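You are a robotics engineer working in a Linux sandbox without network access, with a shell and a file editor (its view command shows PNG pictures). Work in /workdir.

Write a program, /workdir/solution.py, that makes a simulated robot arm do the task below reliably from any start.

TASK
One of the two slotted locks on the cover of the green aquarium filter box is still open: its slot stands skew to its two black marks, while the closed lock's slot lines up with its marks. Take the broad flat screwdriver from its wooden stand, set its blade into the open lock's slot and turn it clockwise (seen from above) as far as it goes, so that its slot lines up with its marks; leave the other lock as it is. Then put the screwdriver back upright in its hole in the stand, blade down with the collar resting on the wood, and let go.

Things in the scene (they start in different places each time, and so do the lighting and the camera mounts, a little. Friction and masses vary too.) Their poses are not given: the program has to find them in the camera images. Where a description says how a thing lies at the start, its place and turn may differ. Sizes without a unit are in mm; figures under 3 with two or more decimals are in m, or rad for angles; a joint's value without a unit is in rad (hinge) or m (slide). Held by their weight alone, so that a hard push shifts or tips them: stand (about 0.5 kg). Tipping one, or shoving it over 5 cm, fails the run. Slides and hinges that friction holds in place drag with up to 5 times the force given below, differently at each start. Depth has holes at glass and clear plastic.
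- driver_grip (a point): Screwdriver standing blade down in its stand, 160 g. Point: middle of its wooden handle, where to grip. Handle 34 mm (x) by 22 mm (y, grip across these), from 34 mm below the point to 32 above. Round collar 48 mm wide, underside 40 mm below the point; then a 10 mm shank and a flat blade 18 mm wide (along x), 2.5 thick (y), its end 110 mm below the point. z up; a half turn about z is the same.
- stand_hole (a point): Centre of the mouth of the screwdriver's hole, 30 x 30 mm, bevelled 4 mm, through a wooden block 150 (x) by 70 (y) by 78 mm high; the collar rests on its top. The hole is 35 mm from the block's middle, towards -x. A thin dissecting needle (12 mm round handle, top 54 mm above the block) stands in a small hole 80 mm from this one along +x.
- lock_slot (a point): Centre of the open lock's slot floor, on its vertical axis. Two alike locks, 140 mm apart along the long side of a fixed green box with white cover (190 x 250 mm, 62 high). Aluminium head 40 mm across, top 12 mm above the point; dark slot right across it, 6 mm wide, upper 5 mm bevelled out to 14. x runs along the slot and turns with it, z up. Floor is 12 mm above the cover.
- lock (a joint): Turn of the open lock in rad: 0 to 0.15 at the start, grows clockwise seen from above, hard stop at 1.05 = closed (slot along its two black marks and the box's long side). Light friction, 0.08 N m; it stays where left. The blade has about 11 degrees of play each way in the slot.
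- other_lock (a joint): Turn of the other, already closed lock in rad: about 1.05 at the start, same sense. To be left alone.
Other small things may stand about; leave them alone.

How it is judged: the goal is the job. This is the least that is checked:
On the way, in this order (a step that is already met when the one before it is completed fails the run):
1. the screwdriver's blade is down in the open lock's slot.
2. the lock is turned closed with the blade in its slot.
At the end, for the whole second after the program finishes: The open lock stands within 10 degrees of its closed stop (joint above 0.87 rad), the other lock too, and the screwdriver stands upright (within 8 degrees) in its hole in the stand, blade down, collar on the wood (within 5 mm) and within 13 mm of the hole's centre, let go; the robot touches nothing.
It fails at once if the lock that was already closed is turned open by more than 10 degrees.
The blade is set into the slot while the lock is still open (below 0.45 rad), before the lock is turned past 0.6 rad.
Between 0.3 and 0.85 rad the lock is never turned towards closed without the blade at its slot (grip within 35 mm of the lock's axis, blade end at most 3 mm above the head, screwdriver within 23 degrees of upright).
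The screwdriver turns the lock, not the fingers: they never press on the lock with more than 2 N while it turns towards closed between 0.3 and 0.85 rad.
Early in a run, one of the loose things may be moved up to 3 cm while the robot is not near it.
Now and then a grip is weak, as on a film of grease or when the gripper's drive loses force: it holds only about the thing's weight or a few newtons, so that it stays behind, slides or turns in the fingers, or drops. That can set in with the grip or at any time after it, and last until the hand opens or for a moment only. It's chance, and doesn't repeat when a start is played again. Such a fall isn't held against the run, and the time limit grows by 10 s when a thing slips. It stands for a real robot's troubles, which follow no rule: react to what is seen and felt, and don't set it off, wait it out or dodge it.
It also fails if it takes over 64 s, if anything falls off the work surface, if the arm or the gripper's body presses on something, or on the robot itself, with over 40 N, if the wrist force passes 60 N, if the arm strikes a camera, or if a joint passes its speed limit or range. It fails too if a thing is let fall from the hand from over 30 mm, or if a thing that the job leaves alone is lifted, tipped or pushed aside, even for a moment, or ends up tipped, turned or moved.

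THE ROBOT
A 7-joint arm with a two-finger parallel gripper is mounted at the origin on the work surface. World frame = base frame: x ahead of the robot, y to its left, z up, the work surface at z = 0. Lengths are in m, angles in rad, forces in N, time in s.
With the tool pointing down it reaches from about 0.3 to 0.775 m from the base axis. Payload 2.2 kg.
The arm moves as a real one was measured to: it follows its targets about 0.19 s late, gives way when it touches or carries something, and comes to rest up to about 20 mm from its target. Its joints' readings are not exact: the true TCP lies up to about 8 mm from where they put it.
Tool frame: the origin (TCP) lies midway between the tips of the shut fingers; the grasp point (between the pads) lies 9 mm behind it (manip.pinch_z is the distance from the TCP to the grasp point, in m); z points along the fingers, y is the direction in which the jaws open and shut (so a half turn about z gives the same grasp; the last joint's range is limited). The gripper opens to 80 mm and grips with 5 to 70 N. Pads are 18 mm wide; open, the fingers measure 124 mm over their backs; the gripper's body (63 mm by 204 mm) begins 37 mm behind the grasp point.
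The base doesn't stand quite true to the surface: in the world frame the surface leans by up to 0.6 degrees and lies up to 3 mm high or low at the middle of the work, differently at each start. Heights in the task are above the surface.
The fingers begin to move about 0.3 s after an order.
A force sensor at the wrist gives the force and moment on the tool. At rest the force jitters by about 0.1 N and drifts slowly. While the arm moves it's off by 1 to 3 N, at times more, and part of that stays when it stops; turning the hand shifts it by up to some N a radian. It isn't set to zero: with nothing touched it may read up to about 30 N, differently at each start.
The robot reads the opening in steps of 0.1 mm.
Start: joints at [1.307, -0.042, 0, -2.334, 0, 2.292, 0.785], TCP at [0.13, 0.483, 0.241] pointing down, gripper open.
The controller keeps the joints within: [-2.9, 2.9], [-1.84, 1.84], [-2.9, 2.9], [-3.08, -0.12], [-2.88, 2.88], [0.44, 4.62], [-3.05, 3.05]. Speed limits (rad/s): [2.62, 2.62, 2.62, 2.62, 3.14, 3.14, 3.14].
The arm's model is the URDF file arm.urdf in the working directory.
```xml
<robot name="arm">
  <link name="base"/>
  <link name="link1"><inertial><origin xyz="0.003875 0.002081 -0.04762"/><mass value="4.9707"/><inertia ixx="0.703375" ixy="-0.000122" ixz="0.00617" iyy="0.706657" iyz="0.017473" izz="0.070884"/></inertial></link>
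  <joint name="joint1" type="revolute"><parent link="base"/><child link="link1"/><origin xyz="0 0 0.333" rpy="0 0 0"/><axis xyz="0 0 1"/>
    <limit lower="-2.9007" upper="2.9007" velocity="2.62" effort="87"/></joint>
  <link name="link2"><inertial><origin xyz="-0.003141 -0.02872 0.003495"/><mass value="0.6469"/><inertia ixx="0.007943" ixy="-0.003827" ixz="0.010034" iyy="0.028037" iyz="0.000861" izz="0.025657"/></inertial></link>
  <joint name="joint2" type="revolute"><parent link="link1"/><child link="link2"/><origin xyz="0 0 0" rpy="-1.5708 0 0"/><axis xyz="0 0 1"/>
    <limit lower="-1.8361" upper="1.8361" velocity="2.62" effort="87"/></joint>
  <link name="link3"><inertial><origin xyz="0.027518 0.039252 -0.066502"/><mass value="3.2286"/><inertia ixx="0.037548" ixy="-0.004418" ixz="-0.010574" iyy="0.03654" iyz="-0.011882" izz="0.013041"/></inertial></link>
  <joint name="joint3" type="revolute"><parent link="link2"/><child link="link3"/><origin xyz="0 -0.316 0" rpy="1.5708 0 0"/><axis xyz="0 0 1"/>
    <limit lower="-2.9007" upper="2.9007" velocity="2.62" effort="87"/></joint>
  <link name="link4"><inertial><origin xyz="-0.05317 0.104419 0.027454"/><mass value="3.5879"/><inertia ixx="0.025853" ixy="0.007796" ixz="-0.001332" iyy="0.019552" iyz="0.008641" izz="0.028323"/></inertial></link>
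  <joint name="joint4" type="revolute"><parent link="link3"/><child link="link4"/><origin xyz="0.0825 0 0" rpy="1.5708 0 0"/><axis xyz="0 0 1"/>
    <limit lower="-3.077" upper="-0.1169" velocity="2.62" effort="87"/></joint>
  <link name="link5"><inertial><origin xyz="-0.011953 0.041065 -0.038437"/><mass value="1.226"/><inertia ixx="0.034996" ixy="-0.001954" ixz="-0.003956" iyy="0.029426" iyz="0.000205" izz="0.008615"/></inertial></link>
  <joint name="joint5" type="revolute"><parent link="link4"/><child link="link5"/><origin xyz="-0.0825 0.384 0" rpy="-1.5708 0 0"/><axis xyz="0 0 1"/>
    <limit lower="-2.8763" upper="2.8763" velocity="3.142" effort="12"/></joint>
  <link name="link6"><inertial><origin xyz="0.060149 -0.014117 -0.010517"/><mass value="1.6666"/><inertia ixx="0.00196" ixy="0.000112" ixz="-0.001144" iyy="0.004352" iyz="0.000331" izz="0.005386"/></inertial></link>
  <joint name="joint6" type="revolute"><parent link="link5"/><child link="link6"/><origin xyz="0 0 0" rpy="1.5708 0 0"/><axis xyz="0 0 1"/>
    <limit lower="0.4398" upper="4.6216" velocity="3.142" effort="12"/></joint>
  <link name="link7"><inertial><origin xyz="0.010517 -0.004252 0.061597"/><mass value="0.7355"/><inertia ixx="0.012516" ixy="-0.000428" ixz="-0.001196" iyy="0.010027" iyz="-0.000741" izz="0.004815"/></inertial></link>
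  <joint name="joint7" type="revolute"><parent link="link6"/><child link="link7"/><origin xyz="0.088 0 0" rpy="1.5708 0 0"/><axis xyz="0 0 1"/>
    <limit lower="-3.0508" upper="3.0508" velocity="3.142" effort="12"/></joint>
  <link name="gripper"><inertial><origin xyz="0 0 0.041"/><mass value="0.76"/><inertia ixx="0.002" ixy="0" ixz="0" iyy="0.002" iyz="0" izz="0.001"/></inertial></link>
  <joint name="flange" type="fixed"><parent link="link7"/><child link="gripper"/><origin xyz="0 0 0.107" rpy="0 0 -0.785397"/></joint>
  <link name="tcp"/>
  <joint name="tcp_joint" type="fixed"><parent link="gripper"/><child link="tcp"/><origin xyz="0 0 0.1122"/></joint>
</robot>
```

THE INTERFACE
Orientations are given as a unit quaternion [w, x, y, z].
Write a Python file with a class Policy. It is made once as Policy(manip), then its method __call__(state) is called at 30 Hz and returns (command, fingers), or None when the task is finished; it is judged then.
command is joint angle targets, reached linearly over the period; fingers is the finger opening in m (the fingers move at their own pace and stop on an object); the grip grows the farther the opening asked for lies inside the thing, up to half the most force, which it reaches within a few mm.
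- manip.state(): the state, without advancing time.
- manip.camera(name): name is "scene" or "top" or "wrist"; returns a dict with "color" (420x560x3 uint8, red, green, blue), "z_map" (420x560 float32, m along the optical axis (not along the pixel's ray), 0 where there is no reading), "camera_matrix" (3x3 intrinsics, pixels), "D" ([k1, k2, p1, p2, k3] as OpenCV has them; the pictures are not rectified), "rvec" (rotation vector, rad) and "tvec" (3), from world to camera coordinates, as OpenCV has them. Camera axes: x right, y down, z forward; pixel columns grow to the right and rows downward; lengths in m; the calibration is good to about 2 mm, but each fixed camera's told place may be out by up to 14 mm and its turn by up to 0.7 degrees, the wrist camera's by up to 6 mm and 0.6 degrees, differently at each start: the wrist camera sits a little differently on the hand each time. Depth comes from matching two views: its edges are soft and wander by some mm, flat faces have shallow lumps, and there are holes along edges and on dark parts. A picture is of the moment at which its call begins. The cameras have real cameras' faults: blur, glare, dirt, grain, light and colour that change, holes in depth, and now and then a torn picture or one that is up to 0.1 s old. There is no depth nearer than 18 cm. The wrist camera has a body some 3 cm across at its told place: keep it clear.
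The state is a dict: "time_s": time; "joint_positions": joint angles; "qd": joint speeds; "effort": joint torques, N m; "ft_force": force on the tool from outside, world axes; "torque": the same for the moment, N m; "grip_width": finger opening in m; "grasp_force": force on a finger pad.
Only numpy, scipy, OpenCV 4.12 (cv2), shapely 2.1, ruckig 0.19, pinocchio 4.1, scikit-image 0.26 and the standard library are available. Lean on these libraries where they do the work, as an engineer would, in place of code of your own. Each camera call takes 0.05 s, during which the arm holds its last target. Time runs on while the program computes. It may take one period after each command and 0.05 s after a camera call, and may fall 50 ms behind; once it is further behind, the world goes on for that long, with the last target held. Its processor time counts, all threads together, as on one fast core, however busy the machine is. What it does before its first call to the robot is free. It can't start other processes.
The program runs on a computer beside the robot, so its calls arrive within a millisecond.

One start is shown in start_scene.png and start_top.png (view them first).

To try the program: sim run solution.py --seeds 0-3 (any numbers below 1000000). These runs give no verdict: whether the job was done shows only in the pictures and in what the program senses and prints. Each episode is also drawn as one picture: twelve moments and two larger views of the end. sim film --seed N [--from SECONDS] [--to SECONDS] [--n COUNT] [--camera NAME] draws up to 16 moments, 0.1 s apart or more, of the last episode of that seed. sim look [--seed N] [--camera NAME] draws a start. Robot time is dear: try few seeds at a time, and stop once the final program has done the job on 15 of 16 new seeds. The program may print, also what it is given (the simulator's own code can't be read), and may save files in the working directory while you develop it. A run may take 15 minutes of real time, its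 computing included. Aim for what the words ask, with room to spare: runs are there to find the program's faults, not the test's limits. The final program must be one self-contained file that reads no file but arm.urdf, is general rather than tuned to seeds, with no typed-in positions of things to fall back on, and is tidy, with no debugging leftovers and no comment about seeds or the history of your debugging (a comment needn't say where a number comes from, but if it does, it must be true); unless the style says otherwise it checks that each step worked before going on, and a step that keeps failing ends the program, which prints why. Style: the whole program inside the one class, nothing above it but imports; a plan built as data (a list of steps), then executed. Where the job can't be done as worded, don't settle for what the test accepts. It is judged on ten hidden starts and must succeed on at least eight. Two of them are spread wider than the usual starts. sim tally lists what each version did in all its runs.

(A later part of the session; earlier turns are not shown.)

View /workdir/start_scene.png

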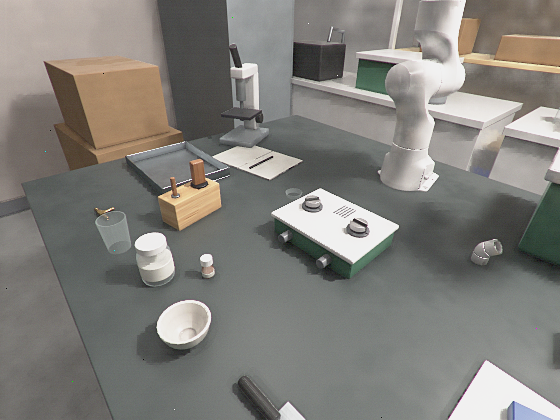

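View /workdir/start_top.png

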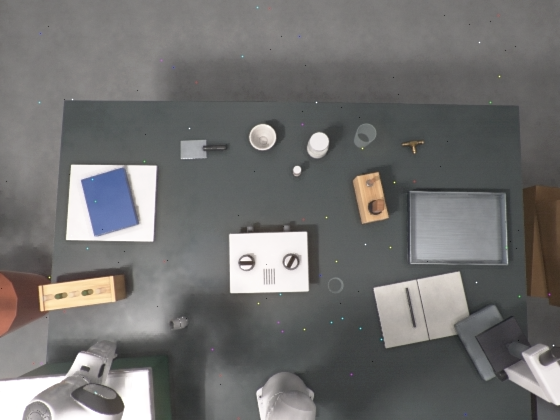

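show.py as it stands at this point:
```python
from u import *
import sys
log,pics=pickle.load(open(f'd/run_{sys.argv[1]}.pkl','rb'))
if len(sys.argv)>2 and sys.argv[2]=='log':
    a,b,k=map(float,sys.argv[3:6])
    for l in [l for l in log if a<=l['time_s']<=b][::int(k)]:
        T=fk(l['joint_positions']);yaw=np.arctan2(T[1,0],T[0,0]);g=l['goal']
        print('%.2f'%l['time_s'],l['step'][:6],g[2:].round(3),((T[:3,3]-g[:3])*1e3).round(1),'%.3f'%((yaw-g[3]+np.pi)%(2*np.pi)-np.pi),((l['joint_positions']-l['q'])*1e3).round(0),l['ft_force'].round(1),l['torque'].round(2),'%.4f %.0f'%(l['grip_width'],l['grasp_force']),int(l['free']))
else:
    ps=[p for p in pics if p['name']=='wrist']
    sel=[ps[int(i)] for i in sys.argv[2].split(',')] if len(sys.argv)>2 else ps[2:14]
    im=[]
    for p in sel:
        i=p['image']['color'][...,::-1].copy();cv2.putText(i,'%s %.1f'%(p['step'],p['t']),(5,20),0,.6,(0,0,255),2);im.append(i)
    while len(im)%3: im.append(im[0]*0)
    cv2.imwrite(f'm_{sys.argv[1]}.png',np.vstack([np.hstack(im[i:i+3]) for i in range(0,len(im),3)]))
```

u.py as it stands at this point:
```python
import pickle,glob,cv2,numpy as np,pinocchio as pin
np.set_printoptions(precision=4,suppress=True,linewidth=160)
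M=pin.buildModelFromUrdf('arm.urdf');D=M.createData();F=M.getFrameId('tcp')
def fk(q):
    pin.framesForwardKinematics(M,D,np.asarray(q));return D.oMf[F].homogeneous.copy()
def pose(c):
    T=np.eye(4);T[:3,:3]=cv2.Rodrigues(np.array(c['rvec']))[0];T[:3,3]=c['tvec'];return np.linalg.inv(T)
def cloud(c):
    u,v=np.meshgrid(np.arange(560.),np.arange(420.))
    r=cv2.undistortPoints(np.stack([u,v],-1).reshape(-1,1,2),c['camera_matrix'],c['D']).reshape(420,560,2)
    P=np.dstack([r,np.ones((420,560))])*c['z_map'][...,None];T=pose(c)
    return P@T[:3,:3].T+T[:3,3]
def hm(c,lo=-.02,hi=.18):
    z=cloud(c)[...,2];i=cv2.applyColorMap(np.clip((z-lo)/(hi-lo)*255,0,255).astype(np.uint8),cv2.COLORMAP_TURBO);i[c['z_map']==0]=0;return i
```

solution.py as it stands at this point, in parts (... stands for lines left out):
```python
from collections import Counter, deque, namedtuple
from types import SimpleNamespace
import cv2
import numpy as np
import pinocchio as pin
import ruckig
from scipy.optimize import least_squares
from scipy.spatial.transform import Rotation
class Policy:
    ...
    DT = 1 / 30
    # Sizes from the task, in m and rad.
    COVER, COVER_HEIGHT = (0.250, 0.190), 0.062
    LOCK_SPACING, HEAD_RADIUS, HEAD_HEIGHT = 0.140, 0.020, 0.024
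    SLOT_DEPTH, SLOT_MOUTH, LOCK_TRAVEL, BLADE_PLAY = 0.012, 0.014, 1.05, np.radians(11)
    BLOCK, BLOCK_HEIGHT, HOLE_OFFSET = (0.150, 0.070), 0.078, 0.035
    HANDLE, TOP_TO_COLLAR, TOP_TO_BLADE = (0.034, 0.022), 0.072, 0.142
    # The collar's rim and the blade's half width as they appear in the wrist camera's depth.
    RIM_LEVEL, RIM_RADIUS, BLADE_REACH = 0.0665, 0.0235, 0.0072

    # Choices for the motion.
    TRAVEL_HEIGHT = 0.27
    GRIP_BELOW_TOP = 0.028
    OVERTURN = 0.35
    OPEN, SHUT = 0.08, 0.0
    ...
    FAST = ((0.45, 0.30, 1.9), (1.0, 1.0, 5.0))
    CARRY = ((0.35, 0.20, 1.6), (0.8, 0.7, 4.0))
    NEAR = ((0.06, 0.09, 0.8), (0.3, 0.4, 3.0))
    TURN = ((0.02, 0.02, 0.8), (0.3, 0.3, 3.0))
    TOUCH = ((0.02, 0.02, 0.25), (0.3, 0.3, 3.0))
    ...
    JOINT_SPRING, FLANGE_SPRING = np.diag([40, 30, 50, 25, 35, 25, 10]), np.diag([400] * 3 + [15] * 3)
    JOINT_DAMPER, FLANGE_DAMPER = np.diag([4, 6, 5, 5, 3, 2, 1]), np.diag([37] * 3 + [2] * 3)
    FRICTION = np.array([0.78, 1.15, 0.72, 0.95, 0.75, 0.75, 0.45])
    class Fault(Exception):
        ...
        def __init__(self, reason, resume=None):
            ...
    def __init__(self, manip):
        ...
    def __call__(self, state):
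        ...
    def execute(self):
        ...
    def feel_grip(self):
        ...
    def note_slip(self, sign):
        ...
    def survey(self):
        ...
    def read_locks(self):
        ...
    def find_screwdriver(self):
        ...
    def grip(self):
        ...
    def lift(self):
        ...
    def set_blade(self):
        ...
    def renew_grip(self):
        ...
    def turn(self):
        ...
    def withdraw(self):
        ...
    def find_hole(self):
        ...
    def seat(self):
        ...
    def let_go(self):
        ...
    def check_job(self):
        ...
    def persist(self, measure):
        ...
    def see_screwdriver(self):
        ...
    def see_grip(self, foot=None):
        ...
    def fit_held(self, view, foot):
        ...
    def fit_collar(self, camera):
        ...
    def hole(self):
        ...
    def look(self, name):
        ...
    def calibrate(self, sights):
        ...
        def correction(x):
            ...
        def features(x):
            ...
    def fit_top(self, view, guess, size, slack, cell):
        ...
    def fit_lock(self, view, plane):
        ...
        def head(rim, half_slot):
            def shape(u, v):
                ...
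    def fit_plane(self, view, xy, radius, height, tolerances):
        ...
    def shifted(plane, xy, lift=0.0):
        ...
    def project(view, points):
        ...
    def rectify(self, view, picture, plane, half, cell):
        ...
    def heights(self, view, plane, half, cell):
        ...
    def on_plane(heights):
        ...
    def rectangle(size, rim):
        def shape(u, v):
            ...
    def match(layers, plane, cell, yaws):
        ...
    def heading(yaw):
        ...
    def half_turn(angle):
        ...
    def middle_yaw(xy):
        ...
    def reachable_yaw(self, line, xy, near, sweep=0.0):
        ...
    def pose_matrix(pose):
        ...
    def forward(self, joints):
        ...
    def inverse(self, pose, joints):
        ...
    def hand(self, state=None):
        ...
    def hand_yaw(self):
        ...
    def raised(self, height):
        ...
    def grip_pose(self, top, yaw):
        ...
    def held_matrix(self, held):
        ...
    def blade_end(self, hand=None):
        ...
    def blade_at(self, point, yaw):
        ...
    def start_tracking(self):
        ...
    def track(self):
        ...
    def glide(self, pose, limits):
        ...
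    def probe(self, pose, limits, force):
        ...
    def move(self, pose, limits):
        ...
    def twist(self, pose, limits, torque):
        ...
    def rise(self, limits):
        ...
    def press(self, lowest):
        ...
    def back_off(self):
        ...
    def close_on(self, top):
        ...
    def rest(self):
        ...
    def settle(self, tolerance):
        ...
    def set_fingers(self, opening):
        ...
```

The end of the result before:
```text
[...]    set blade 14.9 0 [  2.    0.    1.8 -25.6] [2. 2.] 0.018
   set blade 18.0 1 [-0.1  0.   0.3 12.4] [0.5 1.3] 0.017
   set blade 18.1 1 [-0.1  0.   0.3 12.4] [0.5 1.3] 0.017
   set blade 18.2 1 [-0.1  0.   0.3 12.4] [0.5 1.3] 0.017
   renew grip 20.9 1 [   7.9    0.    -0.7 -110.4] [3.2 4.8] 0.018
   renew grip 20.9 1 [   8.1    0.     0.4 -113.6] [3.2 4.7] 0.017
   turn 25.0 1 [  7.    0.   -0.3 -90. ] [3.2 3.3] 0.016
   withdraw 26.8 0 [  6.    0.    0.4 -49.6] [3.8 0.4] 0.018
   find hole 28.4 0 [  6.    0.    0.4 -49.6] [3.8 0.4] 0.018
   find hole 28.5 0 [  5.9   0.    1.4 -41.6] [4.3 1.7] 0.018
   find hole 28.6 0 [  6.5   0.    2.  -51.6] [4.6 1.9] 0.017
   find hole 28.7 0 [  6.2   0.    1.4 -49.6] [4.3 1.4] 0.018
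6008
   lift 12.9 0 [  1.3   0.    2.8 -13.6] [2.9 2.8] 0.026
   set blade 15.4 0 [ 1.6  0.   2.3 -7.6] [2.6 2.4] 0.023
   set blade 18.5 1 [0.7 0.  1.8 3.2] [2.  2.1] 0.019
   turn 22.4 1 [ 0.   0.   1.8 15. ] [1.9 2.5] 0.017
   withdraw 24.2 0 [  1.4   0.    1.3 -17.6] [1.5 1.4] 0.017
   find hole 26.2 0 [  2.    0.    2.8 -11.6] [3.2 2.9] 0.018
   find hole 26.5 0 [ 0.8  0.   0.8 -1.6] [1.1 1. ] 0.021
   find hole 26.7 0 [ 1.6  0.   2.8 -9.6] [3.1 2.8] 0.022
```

```bash
cd /workdir; sed -i 's/0.0665, 0.0235, 0.0072/0.0665, 0.0237, 0.0068/' solution.py; cat solution.py devtail.py > dev.py; sim run dev.py --seeds 5,6,8,9,10,11
```

```text
seed 5: ran (33.58 s, 0.05 s of it while the program computed)
  peaks (forces smoothed over 0.04 s; joint_speed as a share of its limit): {'wrist_N': 4.81, 'joint_speed': 0.69}
  printed:
    tag 1639
    [  0.1] survey  [0.79, 0.78]
    [  5.5] read locks [0.665  0.1055 0.0892] skew 0.986 closed 1.43 n [-0.021  -0.0031  0.9998] fix [-4.9287 -1.6258] [0.81, 0.62, 0.65, 0.8, 0.66, 0.73]
    [  7.7] find screwdriver h [ 0.4322 -0.0576  0.1497] dyaw 0.00 off [ 0.9093  1.3575 72.0145] [0.74, 0.78]
    [ 11.0] grip held [ 0.0853  0.     28.5943 17.9893] w 0.0219 f 35.0 []
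    [ 13.1] lift  [(-1, 0, 2, -4)]
    [ 18.9] set blade blade-head [  0.6555  -0.2568 -12.1674] [(-2, 0, 0, 14), (-3, 0, -1, 30)]
    [ 18.9] renew grip  []
    [ 22.9] turn  [(-4, 0, -1, 43)]
    [ 24.6] withdraw skew -0.5 [0.66]
    [ 26.4] find hole hole [ 0.4309 -0.059   0.0777] [0.7, (-1, 0, -1, -20)]
    [ 29.3] seat blade-hole [  1.5372  -0.2336 -69.9173] []
    [ 31.7] let go  []
    [ 32.2] check job h [ 0.4309 -0.0616  0.1497] dyaw 0.00 off [-0.542  -2.8563 72.0017] [0.75, 0.8]
    Done: the lock is closed and the screwdriver is back in its stand.
seed 6: ran (33.47 s)
  peaks (forces smoothed over 0.04 s; joint_speed as a share of its limit): {'wrist_N': 5.09, 'joint_speed': 0.78}
  printed:
    tag 1021
    [  0.1] survey  [0.85, 0.79]
    [  5.8] read locks [0.4466 0.1346 0.0977] skew 1.005 closed 1.50 n [-0.0128 -0.0013  0.9999] fix [-1.1134 -2.1766] [0.87, 0.74, 0.66, 0.85, 0.75, 0.69]
    [  7.9] find screwdriver h [ 0.4892 -0.0932  0.1609] dyaw 0.05 off [ 0.0664  2.2535 71.9759] [0.76, 0.8]
    [ 11.1] grip held [-0.3149  0.     28.4431 12.694 ] w 0.0219 f 35.0 []
    [ 13.2] lift  [(-2, 0, -2, -13)]
    [ 18.1] set blade blade-head [  0.8552   0.1121 -12.2974] [(-2, 0, 0, 1), (-5, 0, -2, 49)]
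    [ 18.1] renew grip  []
    [ 22.2] turn  [(-4, 0, 0, 50)]
    [ 23.9] withdraw skew 0.0 [0.75]
    [ 25.7] find hole hole [ 0.4877 -0.0946  0.0888] [0.52, (-2, 0, -1, 3)]
    [ 29.3] seat blade-hole [  2.7976  -0.1681 -69.6309] []
    [ 31.6] let go  []
    [ 32.2] check job h [ 0.4926 -0.098   0.1611] dyaw 0.02 off [ 3.6987 -2.6865 72.0666] [0.73, 0.82]
    Done: the lock is closed and the screwdriver is back in its stand.
seed 8: ran (34.54 s, 0.11 s of it while the program computed)
  peaks (forces smoothed over 0.04 s; joint_speed as a share of its limit): {'wrist_N': 3.42, 'joint_speed': 0.76}
  printed:
    tag 6008
    [  0.2] survey  [0.86, 0.77]
    [  5.4] read locks [0.5677 0.1747 0.0921] skew 0.911 closed 1.74 n [-0.0172  0.0024  0.9998] fix [0.5818 1.992 ] [0.85, 0.75, 0.7, 0.83, 0.73, 0.69]
    [  7.8] find screwdriver h [ 0.4592 -0.2221  0.1555] dyaw 0.23 off [ 1.3184  1.3473 71.99  ] [0.75, 0.82]
    [ 11.0] grip held [-0.4005  0.     28.4091  9.3775] w 0.0219 f 34.9 []
    [ 13.1] lift  [(1, 0, 3, 5)]
    [ 18.8] set blade blade-head [  2.2193   0.4082 -12.8709] [(0, 0, 0, -1), (-1, 0, 0, 20)]
    [ 18.8] renew grip  []
    [ 23.0] turn  [(-3, 0, 0, 32)]
    [ 24.7] withdraw skew -0.4 [0.74]
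    [ 26.9] find hole hole [ 0.4559 -0.2232  0.0835] [0.51, (-1, 0, 2, -7)]
    [ 30.4] seat blade-hole [  2.7408  -1.3071 -70.4727] []
    [ 32.8] let go  []
    [ 33.2] check job h [ 0.4604 -0.2271  0.1558] dyaw -0.00 off [ 2.7315 -3.7632 72.0886] [0.74, 0.81]
    Done: the lock is closed and the screwdriver is back in its stand.
seed 9: ran (34.14 s, 0.17 s of it while the program computed)
  peaks (forces smoothed over 0.04 s; joint_speed as a share of its limit): {'wrist_N': 4.11, 'joint_speed': 0.69}
  printed:
    tag 5011
    [  0.2] survey  [0.7, 0.8]
    [  5.7] read locks [0.673  0.123  0.0913] skew 0.990 closed 1.73 n [-0.0145  0.0085  0.9999] fix [-0.9041 -2.4953] [0.84, 0.64, 0.68, 0.83, 0.67, 0.71]
    [  8.0] find screwdriver h [ 0.5584 -0.2073  0.156 ] dyaw -0.13 off [ 1.8075  0.6362 72.0034] [0.75, 0.83]
    [ 11.2] grip held [-0.1414  0.     28.2903 12.0214] w 0.0219 f 34.9 []
    [ 13.3] lift  [(0, 0, 1, -10)]
    [ 19.6] set blade blade-head [  1.0388  -0.3599 -12.4735] [(0, 0, 1, -2), (-2, 0, 1, 23)]
    [ 19.6] renew grip  []
    [ 23.5] turn  [(-3, 0, 1, 45)]
    [ 25.2] withdraw skew -0.4 [0.67]
    [ 27.1] find hole hole [ 0.5551 -0.2083  0.0838] [0.52, (-1, 0, 2, 0)]
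    [ 29.9] seat blade-hole [  1.088   -0.4207 -69.1416] []
    [ 32.3] let go  []
    [ 32.8] check job h [ 0.558  -0.2105  0.1561] dyaw 0.02 off [ 1.1964 -2.0585 72.0546] [0.73, 0.81]
    Done: the lock is closed and the screwdriver is back in its stand.
seed 10: ran (33.93 s)
  peaks (forces smoothed over 0.04 s; joint_speed as a share of its limit): {'wrist_N': 3.67, 'joint_speed': 0.7}
  printed:
    tag 7119
    [  0.1] survey  [0.86, 0.79]
    [  5.5] read locks [0.6762 0.2272 0.0915] skew 0.935 closed 1.36 n [-0.0142  0.0018  0.9999] fix [2.6321 3.4867] [0.86, 0.67, 0.69, 0.86, 0.68, 0.74]
    [  7.8] find screwdriver h [ 0.5609 -0.2591  0.154 ] dyaw -0.16 off [ 2.337  -0.8653 72.026 ] [0.75, 0.81]
    [ 11.1] grip held [-0.2093  0.     28.2782 11.7861] w 0.0219 f 35.0 []
    [ 13.2] lift  [(-2, 0, -2, -10)]
    [ 18.9] set blade blade-head [  1.9142   0.3351 -11.5895] [(-1, 0, -1, -8), (-4, 0, -1, 41)]
    [ 18.9] renew grip  []
    [ 22.9] turn  [(-3, 0, 0, 34)]
    [ 24.6] withdraw skew -0.6 [0.7]
    [ 26.9] find hole hole [ 0.5588 -0.2582  0.082 ] [0.8, (-2, 0, -2, -16)]
    [ 29.8] seat blade-hole [  1.1119  -0.2951 -69.8917] []
    [ 32.1] let go  []
    [ 32.6] check job h [ 0.5584 -0.2604  0.154 ] dyaw -0.00 off [-0.0871 -2.2133 72.0297] [0.77, 0.78]
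    Done: the lock is closed and the screwdriver is back in its stand.
seed 11: ran (31.43 s)
  peaks (forces smoothed over 0.04 s; joint_speed as a share of its limit): {'wrist_N': 7.54, 'joint_speed': 0.78}
  printed:
    tag 4314
    [  0.1] survey  [0.64, 0.68]
    [  5.2] read locks [0.4732 0.0078 0.0852] skew 1.058 closed 1.28 n [-0.0231  0.0092  0.9997] fix [ 3.9968 -1.5339] [0.73, 0.67, 0.67, 0.84, 0.73, 0.67]
    [  7.3] find screwdriver h [ 0.5608 -0.2315  0.151 ] dyaw 0.23 off [ 0.3045  2.774  71.9478] [0.76, 0.83]
    [ 10.6] grip held [-0.4034  0.     28.3545 10.2358] w 0.0219 f 34.7 []
    [ 12.7] lift  [(0, 0, -1, -8)]
    [ 17.1] set blade blade-head [  0.0312  -0.5622 -12.3666] [(1, 0, 0, 0), (1, 0, 0, -5)]
    [ 17.1] renew grip  []
    [ 21.0] turn  [(1, 0, 1, 0)]
    [ 22.7] withdraw skew 0.2 [0.71]
    [ 24.4] find hole hole [ 0.5605 -0.2345  0.079 ] [0.79, (1, 0, 2, -8)]
    [ 27.2] seat blade-hole [  1.0804  -0.2105 -69.8103] []
    [ 29.6] let go  []
    [ 30.1] check job h [ 0.5612 -0.2372  0.151 ] dyaw 0.02 off [ 0.7468 -2.7734 72.0715] [0.76, 0.81]
    Done: the lock is closed and the screwdriver is back in its stand.
seed 5 drawn, picture: /workdir/pics/film_23_5.png
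seed 6 drawn, picture: /workdir/pics/film_23_6.png
seed 8 drawn, picture: /workdir/pics/film_23_8.png
seed 9 drawn, picture: /workdir/pics/film_23_9.png
seed 10 drawn, picture: /workdir/pics/film_23_10.png
seed 11 drawn, picture: /workdir/pics/film_23_11.png
6 run
```

```bash
cd /workdir; cat > fault.py <<'E'


_Q = Policy
class Policy(_Q):
    CASES = __CASES__
    def hook(s,n):
        c=s.CASES.get(s.tag)
        if c and n==c[0] and not hasattr(s,'t0'): s.t0=s.state['time_s']+c[1]; s.on=True
    def __call__(s,st):
        c=s.CASES.get(s.tag); act=hasattr(s,'t0') and s.on and s.t0<=st['time_s']<s.t0+c[2]
        if act and c[4] and st['grip_width']>.015: st=dict(st,grasp_force=35.0)
        r=_Q.__call__(s,st)
        if r is None or not act: return r
        if r[1]>.01: s.on=False; return r
        return r[0], c[3]
E
mk(){ cat solution.py devtail.py > devf.py; sed "s/__CASES__/$1/" fault.py >> devf.py; }; declare -f mk > mk.sh
mk "{'1639':('lift',0,99,.0219,1),'1021':('turn',.5,99,.0218,0),'6008':('set blade',.6,.3,.026,1),'5011':('set blade',.3,99,.0217,1)}"; sim run devf.py --seeds 5,6,8,9 | grep -v "survey\|read locks"
```

```text
seed 5: ran (33.63 s)
  peaks (forces smoothed over 0.04 s; joint_speed as a share of its limit): {'wrist_N': 4.62, 'joint_speed': 0.69}
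  printed:
    tag 1639
    [  7.7] find screwdriver h [ 0.4322 -0.0576  0.1497] dyaw 0.00 off [ 0.9093  1.3575 72.0145] [0.74, 0.78]
    [ 11.0] grip held [ 0.0853  0.     28.5943 17.9893] w 0.0219 f 35.0 []
    [ 13.1] lift  [(-1, 0, 2, -4)]
    [ 18.9] set blade blade-head [  0.6936  -0.2524 -12.1747] [(-2, 0, 0, 14), (-3, 0, -1, 30)]
    [ 18.9] renew grip  []
    [ 23.0] turn  [(-4, 0, -2, 45)]
    [ 24.7] withdraw skew -0.1 [0.64]
    [ 26.6] find hole hole [ 0.4317 -0.059   0.0777] [0.7, (-1, 0, 1, -10)]
    [ 29.4] seat blade-hole [  1.2873  -0.1968 -70.2083] []
    [ 31.8] let go  []
    [ 32.3] check job h [ 0.4319 -0.0617  0.1497] dyaw 0.02 off [ 0.167  -2.5991 72.008 ] [0.75, 0.8]
    Done: the lock is closed and the screwdriver is back in its stand.
seed 6: ran (37.2 s)
  peaks (forces smoothed over 0.04 s; joint_speed as a share of its limit): {'wrist_N': 5.05, 'joint_speed': 0.78}
  printed:
    tag 1021
    [  7.9] find screwdriver h [ 0.4892 -0.0932  0.1609] dyaw 0.05 off [ 0.0664  2.2535 71.9759] [0.76, 0.8]
    [ 11.1] grip held [-0.3149  0.     28.4431 12.694 ] w 0.0219 f 35.0 []
    [ 13.2] lift  [(-2, 0, -2, -13)]
    [ 18.1] set blade blade-head [  0.8552   0.1121 -12.2974] [(-2, 0, 0, 1), (-5, 0, -2, 49)]
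    [ 18.1] renew grip  []
    19.1 s, weak grip on the screwdriver: the fingers have lost force
    20.4 s, turn: the grip gave way
    [ 23.1] renew grip  [(-4, 0, -1, 51), (-8, 0, -3, 73), (-8, 0, -3, 72), (-6, 0, -1, 63)]
    [ 26.8] turn  [(-6, 0, 0, 67)]
    [ 28.4] withdraw skew -0.2 [0.75]
    [ 30.2] find hole hole [ 0.4878 -0.0947  0.0886] [0.52, (-4, 0, -2, 10)]
    [ 33.1] seat blade-hole [  1.2043  -0.1319 -68.9581] []
    [ 35.4] let go  []
    [ 35.9] check job h [ 0.4927 -0.0981  0.1611] dyaw 0.02 off [ 3.7137 -2.665  72.0602] [0.73, 0.82]
    Done: the lock is closed and the screwdriver is back in its stand.
seed 8: ran (30.77 s)
  peaks (forces smoothed over 0.04 s; joint_speed as a share of its limit): {'wrist_N': 3.9, 'joint_speed': 0.76}
  printed:
    tag 6008
    [  7.7] find screwdriver h [ 0.4589 -0.222   0.1555] dyaw 0.21 off [ 1.0809  1.2956 71.9883] [0.75, 0.83]
    [ 10.9] grip held [-0.3969  0.     28.4052  9.5881] w 0.0219 f 34.9 []
    12.1 s, weak grip on the screwdriver: the fingers have lost force
    12.1 s, lift: the screwdriver is no longer in the hand
    [ 13.9] find screwdriver h [ 0.4598 -0.2243  0.1556] dyaw 0.24 off [ 2.2086 -1.1434 72.041 ] [0.76, 0.81]
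    [ 17.2] grip held [-0.2383  0.     28.3991  8.5587] w 0.0219 f 34.9 []
    17.3 s, weak grip on the screwdriver: the fingers have lost force
    18.3 s, lift: the screwdriver is no longer in the hand
    [ 20.1] find screwdriver h [ 0.4603 -0.2263  0.1557] dyaw 0.21 off [ 2.6647 -3.2103 72.0794] [0.74, 0.81]
    [ 23.4] grip held [-0.2844  0.     28.3705  9.2493] w 0.0219 f 34.9 []
    [ 25.5] lift  [(0, 0, 2, -1)]
    26.4 s, weak grip on the screwdriver: the fingers have lost force
    26.9 s, set blade: the screwdriver is no longer in the hand
    28.5 s, find screwdriver: no upright handle over the stand (0.03)
    29.0 s, find screwdriver: no upright handle over the stand (0.03)
    29.5 s, find screwdriver: no upright handle over the stand (0.02)
    Giving up: 'find screwdriver' failed 3 times.
seed 9: ran (33.97 s)
  peaks (forces smoothed over 0.04 s; joint_speed as a share of its limit): {'wrist_N': 3.82, 'joint_speed': 0.7}
  printed:
    tag 5011
    [  7.8] find screwdriver h [ 0.5586 -0.2072  0.156 ] dyaw -0.13 off [ 2.0763  0.5729 72.0061] [0.75, 0.82]
    [ 11.1] grip held [-0.1357  0.     28.2978 12.7012] w 0.0219 f 34.9 []
    [ 13.2] lift  [(0, 0, 1, -11)]
    [ 19.4] set blade blade-head [  1.8204  -0.2343 -12.5245] [(0, 0, 2, -13), (-2, 0, 0, 35)]
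    [ 19.4] renew grip  []
    [ 23.4] turn  [(-3, 0, 1, 46)]
    [ 25.1] withdraw skew -0.5 [0.66]
    [ 26.9] find hole hole [ 0.5541 -0.2076  0.0838] [0.51, (0, 0, 3, -17)]
    [ 29.8] seat blade-hole [  1.1587  -0.4116 -69.6096] []
    [ 32.1] let go  []
    [ 32.7] check job h [ 0.5576 -0.2102  0.1561] dyaw 0.04 off [ 0.5356 -1.9585 72.0431] [0.73, 0.81]
    Done: the lock is closed and the screwdriver is back in its stand.
seed 5 drawn, picture: /workdir/pics/film_27_5.png
seed 6 drawn, picture: /workdir/pics/film_27_6.png
seed 8 drawn, picture: /workdir/pics/film_27_8.png
seed 9 drawn, picture: /workdir/pics/film_27_9.png
4 run
```

```bash
cd /workdir; python3 show.py 6008 log 10.8 12.4 2 | cut -c1-45,95-; python3 show.py 6008 log 17 18.5 2| cut -c1-45,95-;  python3 show.py 1639 log 11 13 10| cut -c1-45,95-; sim film --seed 8 --from 26 --to 28.2 --n 12
```

View /workdir/pics/film_27_8.png

```text
10.80 grip [0.119 0.013 0.   ] [ 0.3  0.  -0.  6.1] [ 0.07  0.07 -0.03] 0.0243 0 0
10.87 grip [0.119 0.013 0.   ] [ 0.4  0.  -0.  7.5] [ 0.15  0.12 -0.03] 0.0219 35 0
10.93 lift [0.119 0.013 0.   ] [ 0.4  0.  -0.  6.9] [ 0.06  0.1  -0.03] 0.0219 35 0
11.00 lift [0.119 0.013 0.   ] [ 0.4  0.1 -0.  6.8] [ 0.03  0.13 -0.03] 0.0219 35 0
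11.07 lift [0.121 0.013 0.   ] [ 0.5 -0.  -2.  6.7] [-0.02  0.14 -0.02] 0.0219 17 0
11.13 lift [0.124 0.013 0.   ] [ 0.5 -0.  -5.  6.5] [-0.02  0.09 -0.02] 0.0219 16 0
11.20 lift [0.128 0.013 0.   ] [ 0.6 -0.1 -9.  3.9] [ 0.03  0.1  -0.02] 0.0219 16 0
11.27 lift [0.133 0.013 0.   ] [  1.   -0.3 -2.1  3.9] [ 0.04  0.04 -0.02] 0.0219 16 0
11.33 lift [0.139 0.013 0.   ] [  1.1  -0.4 -1.1  4.2] [ 0.02  0.08 -0.02] 0.0219 16 0
11.40 lift [0.143 0.013 0.   ] [  1.   -0.3 -1.4  3.6] [-0.01  0.06 -0.02] 0.0219 16 0
11.47 lift [0.147 0.013 0.   ] [  0.8  -0.2 -1.4  4.1] [0.01 0.06 0.01] 0.0219 16 0
11.53 lift [0.148 0.013 0.   ] [  0.5  -0.1 -1.1  4.2] [-0.    0.07 -0.01] 0.0219 16 0
11.60 lift [0.149 0.013 0.   ] [ 0.3  0.  -9.  4.9] [ 0.    0.07 -0.02] 0.0219 16 0
11.67 lift [0.149 0.013 0.   ] [ 0.2  0.1 -7..3] [-0.    0.05 -0.02] 0.0219 16 0
11.73 lift [0.149 0.013 0.   ] [ 0.2  0.1 -6.  4.6] [ 0.04  0.08 -0.02] 0.0219 16 1
11.80 lift [0.15  0.013 0.   ] [ 0.3  0.  -7.  4.3] [ 0.01  0.05 -0.01] 0.0219 16 1
11.87 lift [0.154 0.013 0.   ] [  0.2   0.1 -1.4  3.8] [ 0.02  0.06 -0.02] 0.0219 16 1
11.93 lift [0.161 0.013 0.   ] [  0.4  -0.  -1.4  3.3] [ 0.05  0.06 -0.02] 0.0219 16 1
12.00 lift [0.171 0.013 0.   ] [  0.6  -0.1 -2.   3.2] [ 0.08  0.07 -0.02] 0.0217 16 1
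12.07 lift [0.184 0.013 0.   ] [  1.   -0.3 -[-0.2  1.1  4.1] [ 0.03  0.07 -0.01] 0.0142 0 1
12.13 find s [0.184 0.013 0.   ] [  1.6  -0.6  1.8  5.1] [ 0.05  0.06 -0.03] 0.0038 0 1
12.20 find s [0.185 0.013 0.   ] [ 1.6 -0.6 -.  11.6] [-0.03 -0.07 -0.  ] 0.0010 0 1
12.27 find s [0.188 0.013 0.   ] [ 0.8 -0.2 -.6  6.7] [ 0.06  0.06 -0.01] 0.0004 0 1
12.33 find s [0.196 0.013 0.   ] [ 0.7 -0.2 -.   6.1] [ 0.03  0.08 -0.02] 0.0004 0 1
12.40 find s [0.208 0.013 0.   ] [  0.6  -0.1] [-0.1  1.   4.7] [ 0.06  0.05 -0.01] 0.0004 0 1
17.02 grip [0.119 0.04  0.   ] [ 0.1 -0.1 -0.   6.5] [ 0.22  0.05 -0.02] 0.0277 1 0
17.08 grip [0.119 0.04  0.   ] [ 0.2 -0.1 -0.4  8.1] [-0.07  0.17  0.02] 0.0219 35 0
17.15 grip [0.119 0.04  0.   ] [ 0.2 -0.2 -0.1  7.1] [ 0.13  0.09 -0.03] 0.0219 35 0
17.22 lift [0.119 0.04  0.   ] [ 0.2 -0.2 -0.   6.8] [ 0.1   0.11 -0.01] 0.0219 35 0
17.28 lift [0.12 0.04 0.  ] [ 0.3 -0.3 -1.3] 6.9] [-0.    0.11 -0.02] 0.0219 15 0
17.35 lift [0.122 0.04  0.   ] [ 0.3 -0.3 -3.8  6.1] [ 0.03  0.06 -0.02] 0.0220 6 0
17.42 lift [0.126 0.04  0.   ] [ 0.4 -0.3 -7.4  4.8] [-0.01  0.1  -0.01] 0.0220 6 0
17.48 lift [0.131 0.04  0.   ] [  0.8  -0.5 - 1.6  4.6] [ 0.09  0.08 -0.04] 0.0220 6 0
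17.55 lift [0.136 0.04  0.   ] [  1.2  -0.7 - 1.8  5. ] [ 0.08  0.08 -0.03] 0.0220 6 0
17.62 lift [0.141 0.04  0.   ] [  1.2  -0.7 - 1.8  4.7] [ 0.03  0.08 -0.01] 0.0220 6 0
17.68 lift [0.145 0.04  0.   ] [  1.2  -0.7 - 1.5  5.2] [-0.09  0.08 -0.01] 0.0220 6 0
17.75 lift [0.148 0.04  0.   ] [  1.   -0.7 - 1.6  4.9] [-0.06  0.07 -0.01] 0.0220 6 0
17.82 lift [0.149 0.04  0.   ] [ 0.8 -0.6 -8.5  5.2] [-0.03  0.06 -0.02] 0.0220 6 0
17.88 lift [0.149 0.04  0.   ] [ 0.7 -0.5 -5.6  5.7] [ 0.    0.07 -0.03] 0.0220 6 0
17.95 lift [0.149 0.04  0.   ] [ 0.6 -0.5 -4.5  5.5] [ 0.03  0.07 -0.02] 0.0220 6 1
18.02 lift [0.15 0.04 0.  ] [ 0.6 -0.5 -4.3] 5.4] [ 0.06  0.08 -0.02] 0.0220 6 1
18.08 lift [0.152 0.04  0.   ] [ 0.5 -0.4 -6.7  4.9] [ 0.05  0.07 -0.03] 0.0220 6 1
18.15 lift [0.158 0.04  0.   ] [  0.4  -0.4 - 1.8  4.7] [ 0.08  0.06 -0.01] 0.0219 6 1
18.22 lift [0.166 0.04  0.   ] [  0.5  -0.4 - 1.4  4.2] [ 0.12  0.07 -0.02] 0.0219 6 1
18.28 lift [0.177 0.04  0.   ] [  0.8  -0.5 - [-0.1  1.6  4.8] [0.02 0.06 0.02] 0.0190 0 1
18.35 find s [0.177 0.04  0.   ] [  1.2  -0.79  1.9  5.5] [ 0.04  0.07 -0.03] 0.0064 0 1
18.42 find s [0.178 0.04  0.   ] [ 1.2 -0.7 -0.7 11.3] [-0.04 -0.05 -0.02] 0.0016 0 1
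18.48 find s [0.182 0.04  0.   ] [ 0.5 -0.3 -1.   6.4] [ 0.06  0.06 -0.02] 0.0004 0 1
11.00 lift [ 0.113 -0.093  0.   ] [-0.1 -0.2 -8.5 -1.6] [-0.52 -0.23  0.09] 0.0219 35 0
11.33 lift [ 0.13  -0.093  0.   ] [  0.7  -0..7 -8.9 -3.9] [-0.6  -0.25  0.09] 0.0219 35 0
11.67 lift [ 0.143 -0.093  0.   ] [-0.3 -0.2 -8.5 -2.2] [-0.58 -0.2   0.12] 0.0220 35 0
12.00 lift [ 0.16  -0.093  0.   ] [  0.1  -0..5 -8.7 -4. ] [-0.57 -0.2   0.1 ] 0.0220 35 1
12.33 lift [ 0.224 -0.093  0.   ] [  1.   -0.0.] [ 1.5 -7.9 -2.6] [-0.59 -0.2   0.1 ] 0.0220 35 1
12.67 lift [ 0.269 -0.093  0.   ] [ -0.4  -0.0.] [ 2.6 -9.4 -2.5] [-0.6  -0.23  0.1 ] 0.0220 35 1
13.00 lift [ 0.27  -0.093  0.   ] [-1.3 -0.  -8.7 -3.1] [-0.6  -0.21  0.09] 0.0220 35 1
picture: /workdir/pics/part_0_8.png
```

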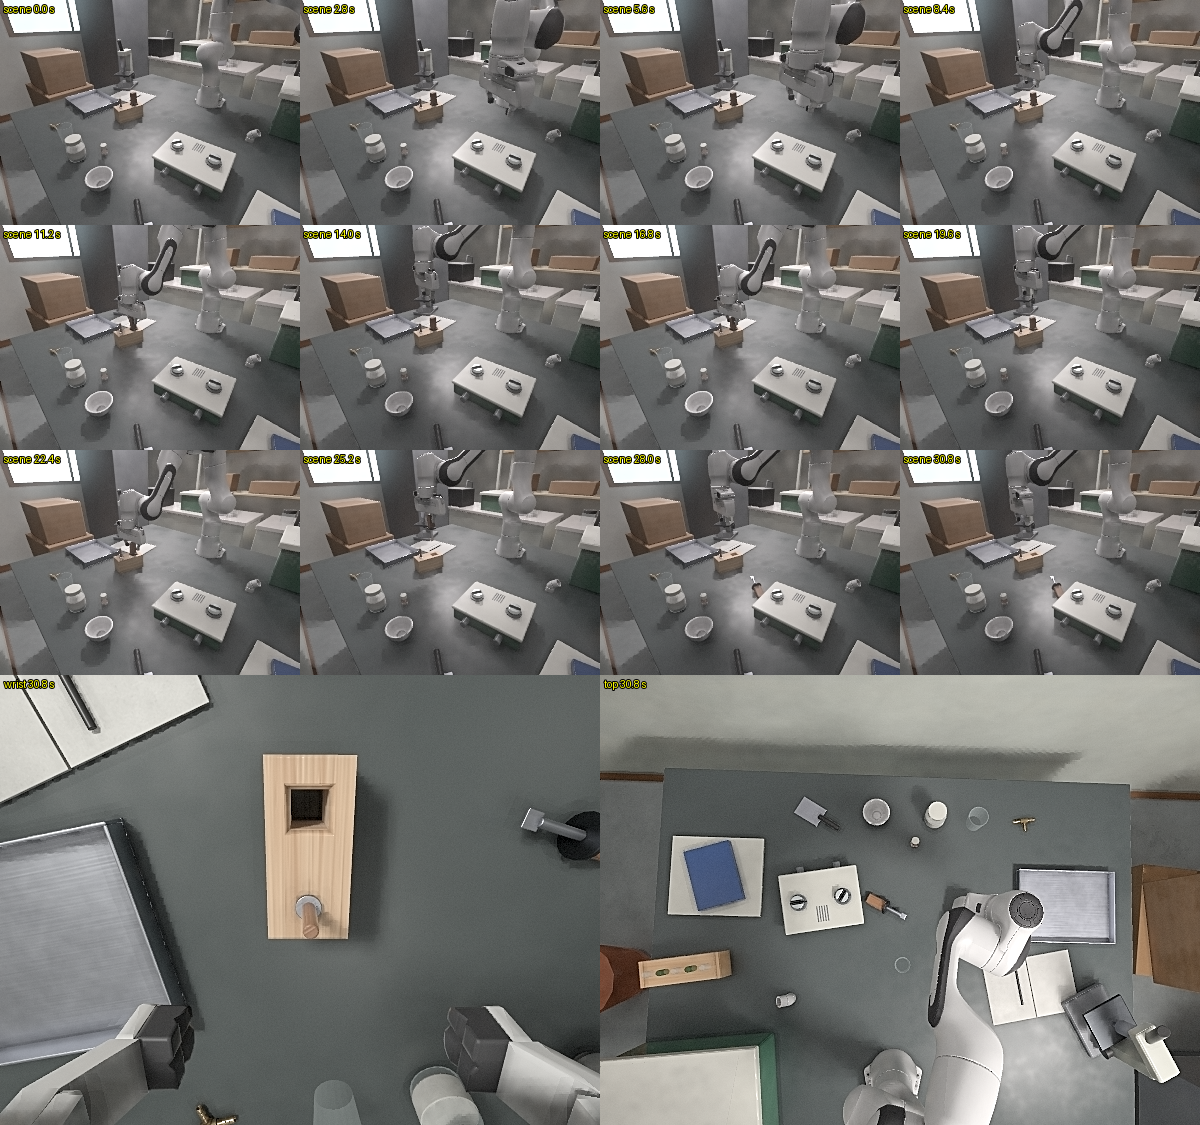

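View /workdir/pics/part_0_8.png

```bash
cd /workdir; python3 -c "
from u import *
for f in glob.glob('d/run_*'):
    log,_=pickle.load(open(f,'rb'))
    g=np.array([l['grasp_force'] for l in log if l['step'] in('lift','set blade','turn','withdraw','find hole','seat')]);w=np.array([l['grip_width'] for l in log if l['step'] in('lift','set blade','turn','withdraw','find hole','seat')])
    print(f,np.percentile(g,[0,1,50,100]).round(1),w.min(),w.max())
"
```

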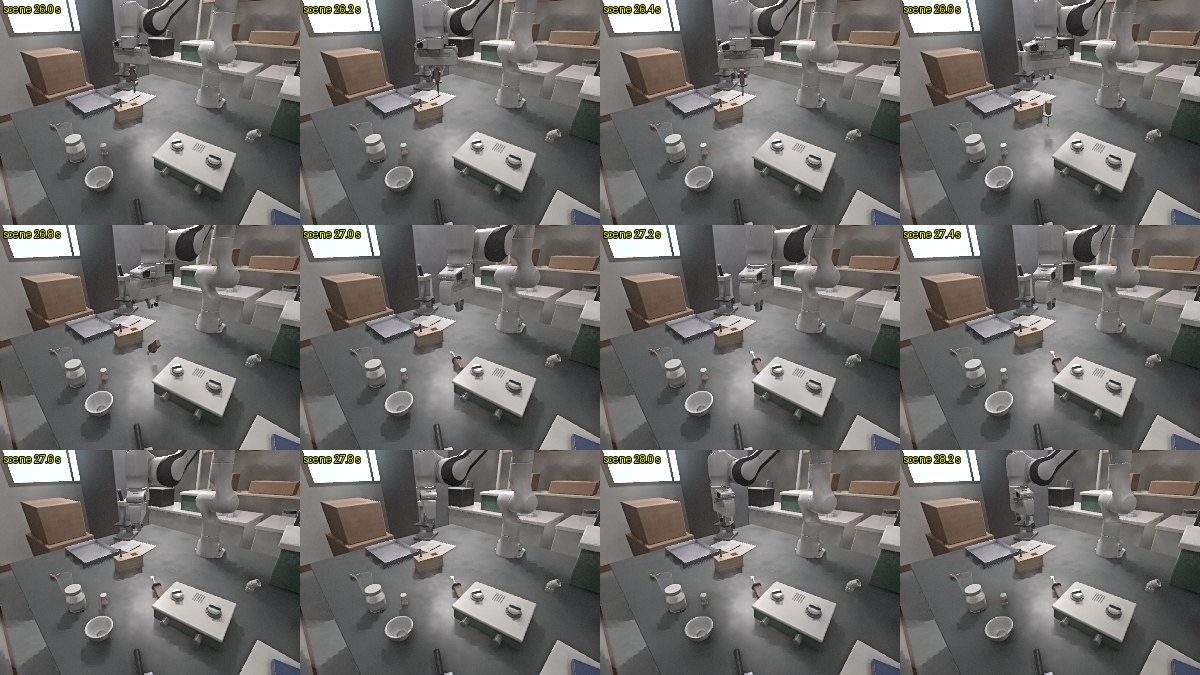

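```text
d/run_2501.pkl [34.7 34.7 34.8 34.9] 0.021868000000000002 0.021868000000000002
d/run_1639.pkl [35. 35. 35. 35.] 0.021868000000000002 0.022294
d/run_7119.pkl [34.9 34.9 35.  35.1] 0.021868000000000002 0.021868000000000002
d/run_10075.pkl [34.9 34.9 34.9 35. ] 0.021868000000000002 0.021868000000000002
d/run_11679.pkl [34.9 34.9 34.9 34.9] 0.021868000000000002 0.021868000000000002
d/run_4314.pkl [34.6 34.6 34.7 34.9] 0.021868000000000002 0.021868000000000002
d/run_580.pkl [35.  35.  35.  35.2] 0.021868000000000002 0.021868000000000002
d/run_6008.pkl [ 0.   0.  34.9 35. ] 0.00781 0.025986000000000002
d/run_5011.pkl [34.9 34.9 35.  35. ] 0.021868000000000002 0.022010000000000002
d/run_694.pkl [34.5 34.5 34.6 35. ] 0.021868000000000002 0.021868000000000002
d/run_1021.pkl [ 7.5  7.6 35.  35.2] 0.021868000000000002 0.022010000000000002
d/run_3017.pkl [34.9 34.9 34.9 35. ] 0.021868000000000002 0.021868000000000002
```

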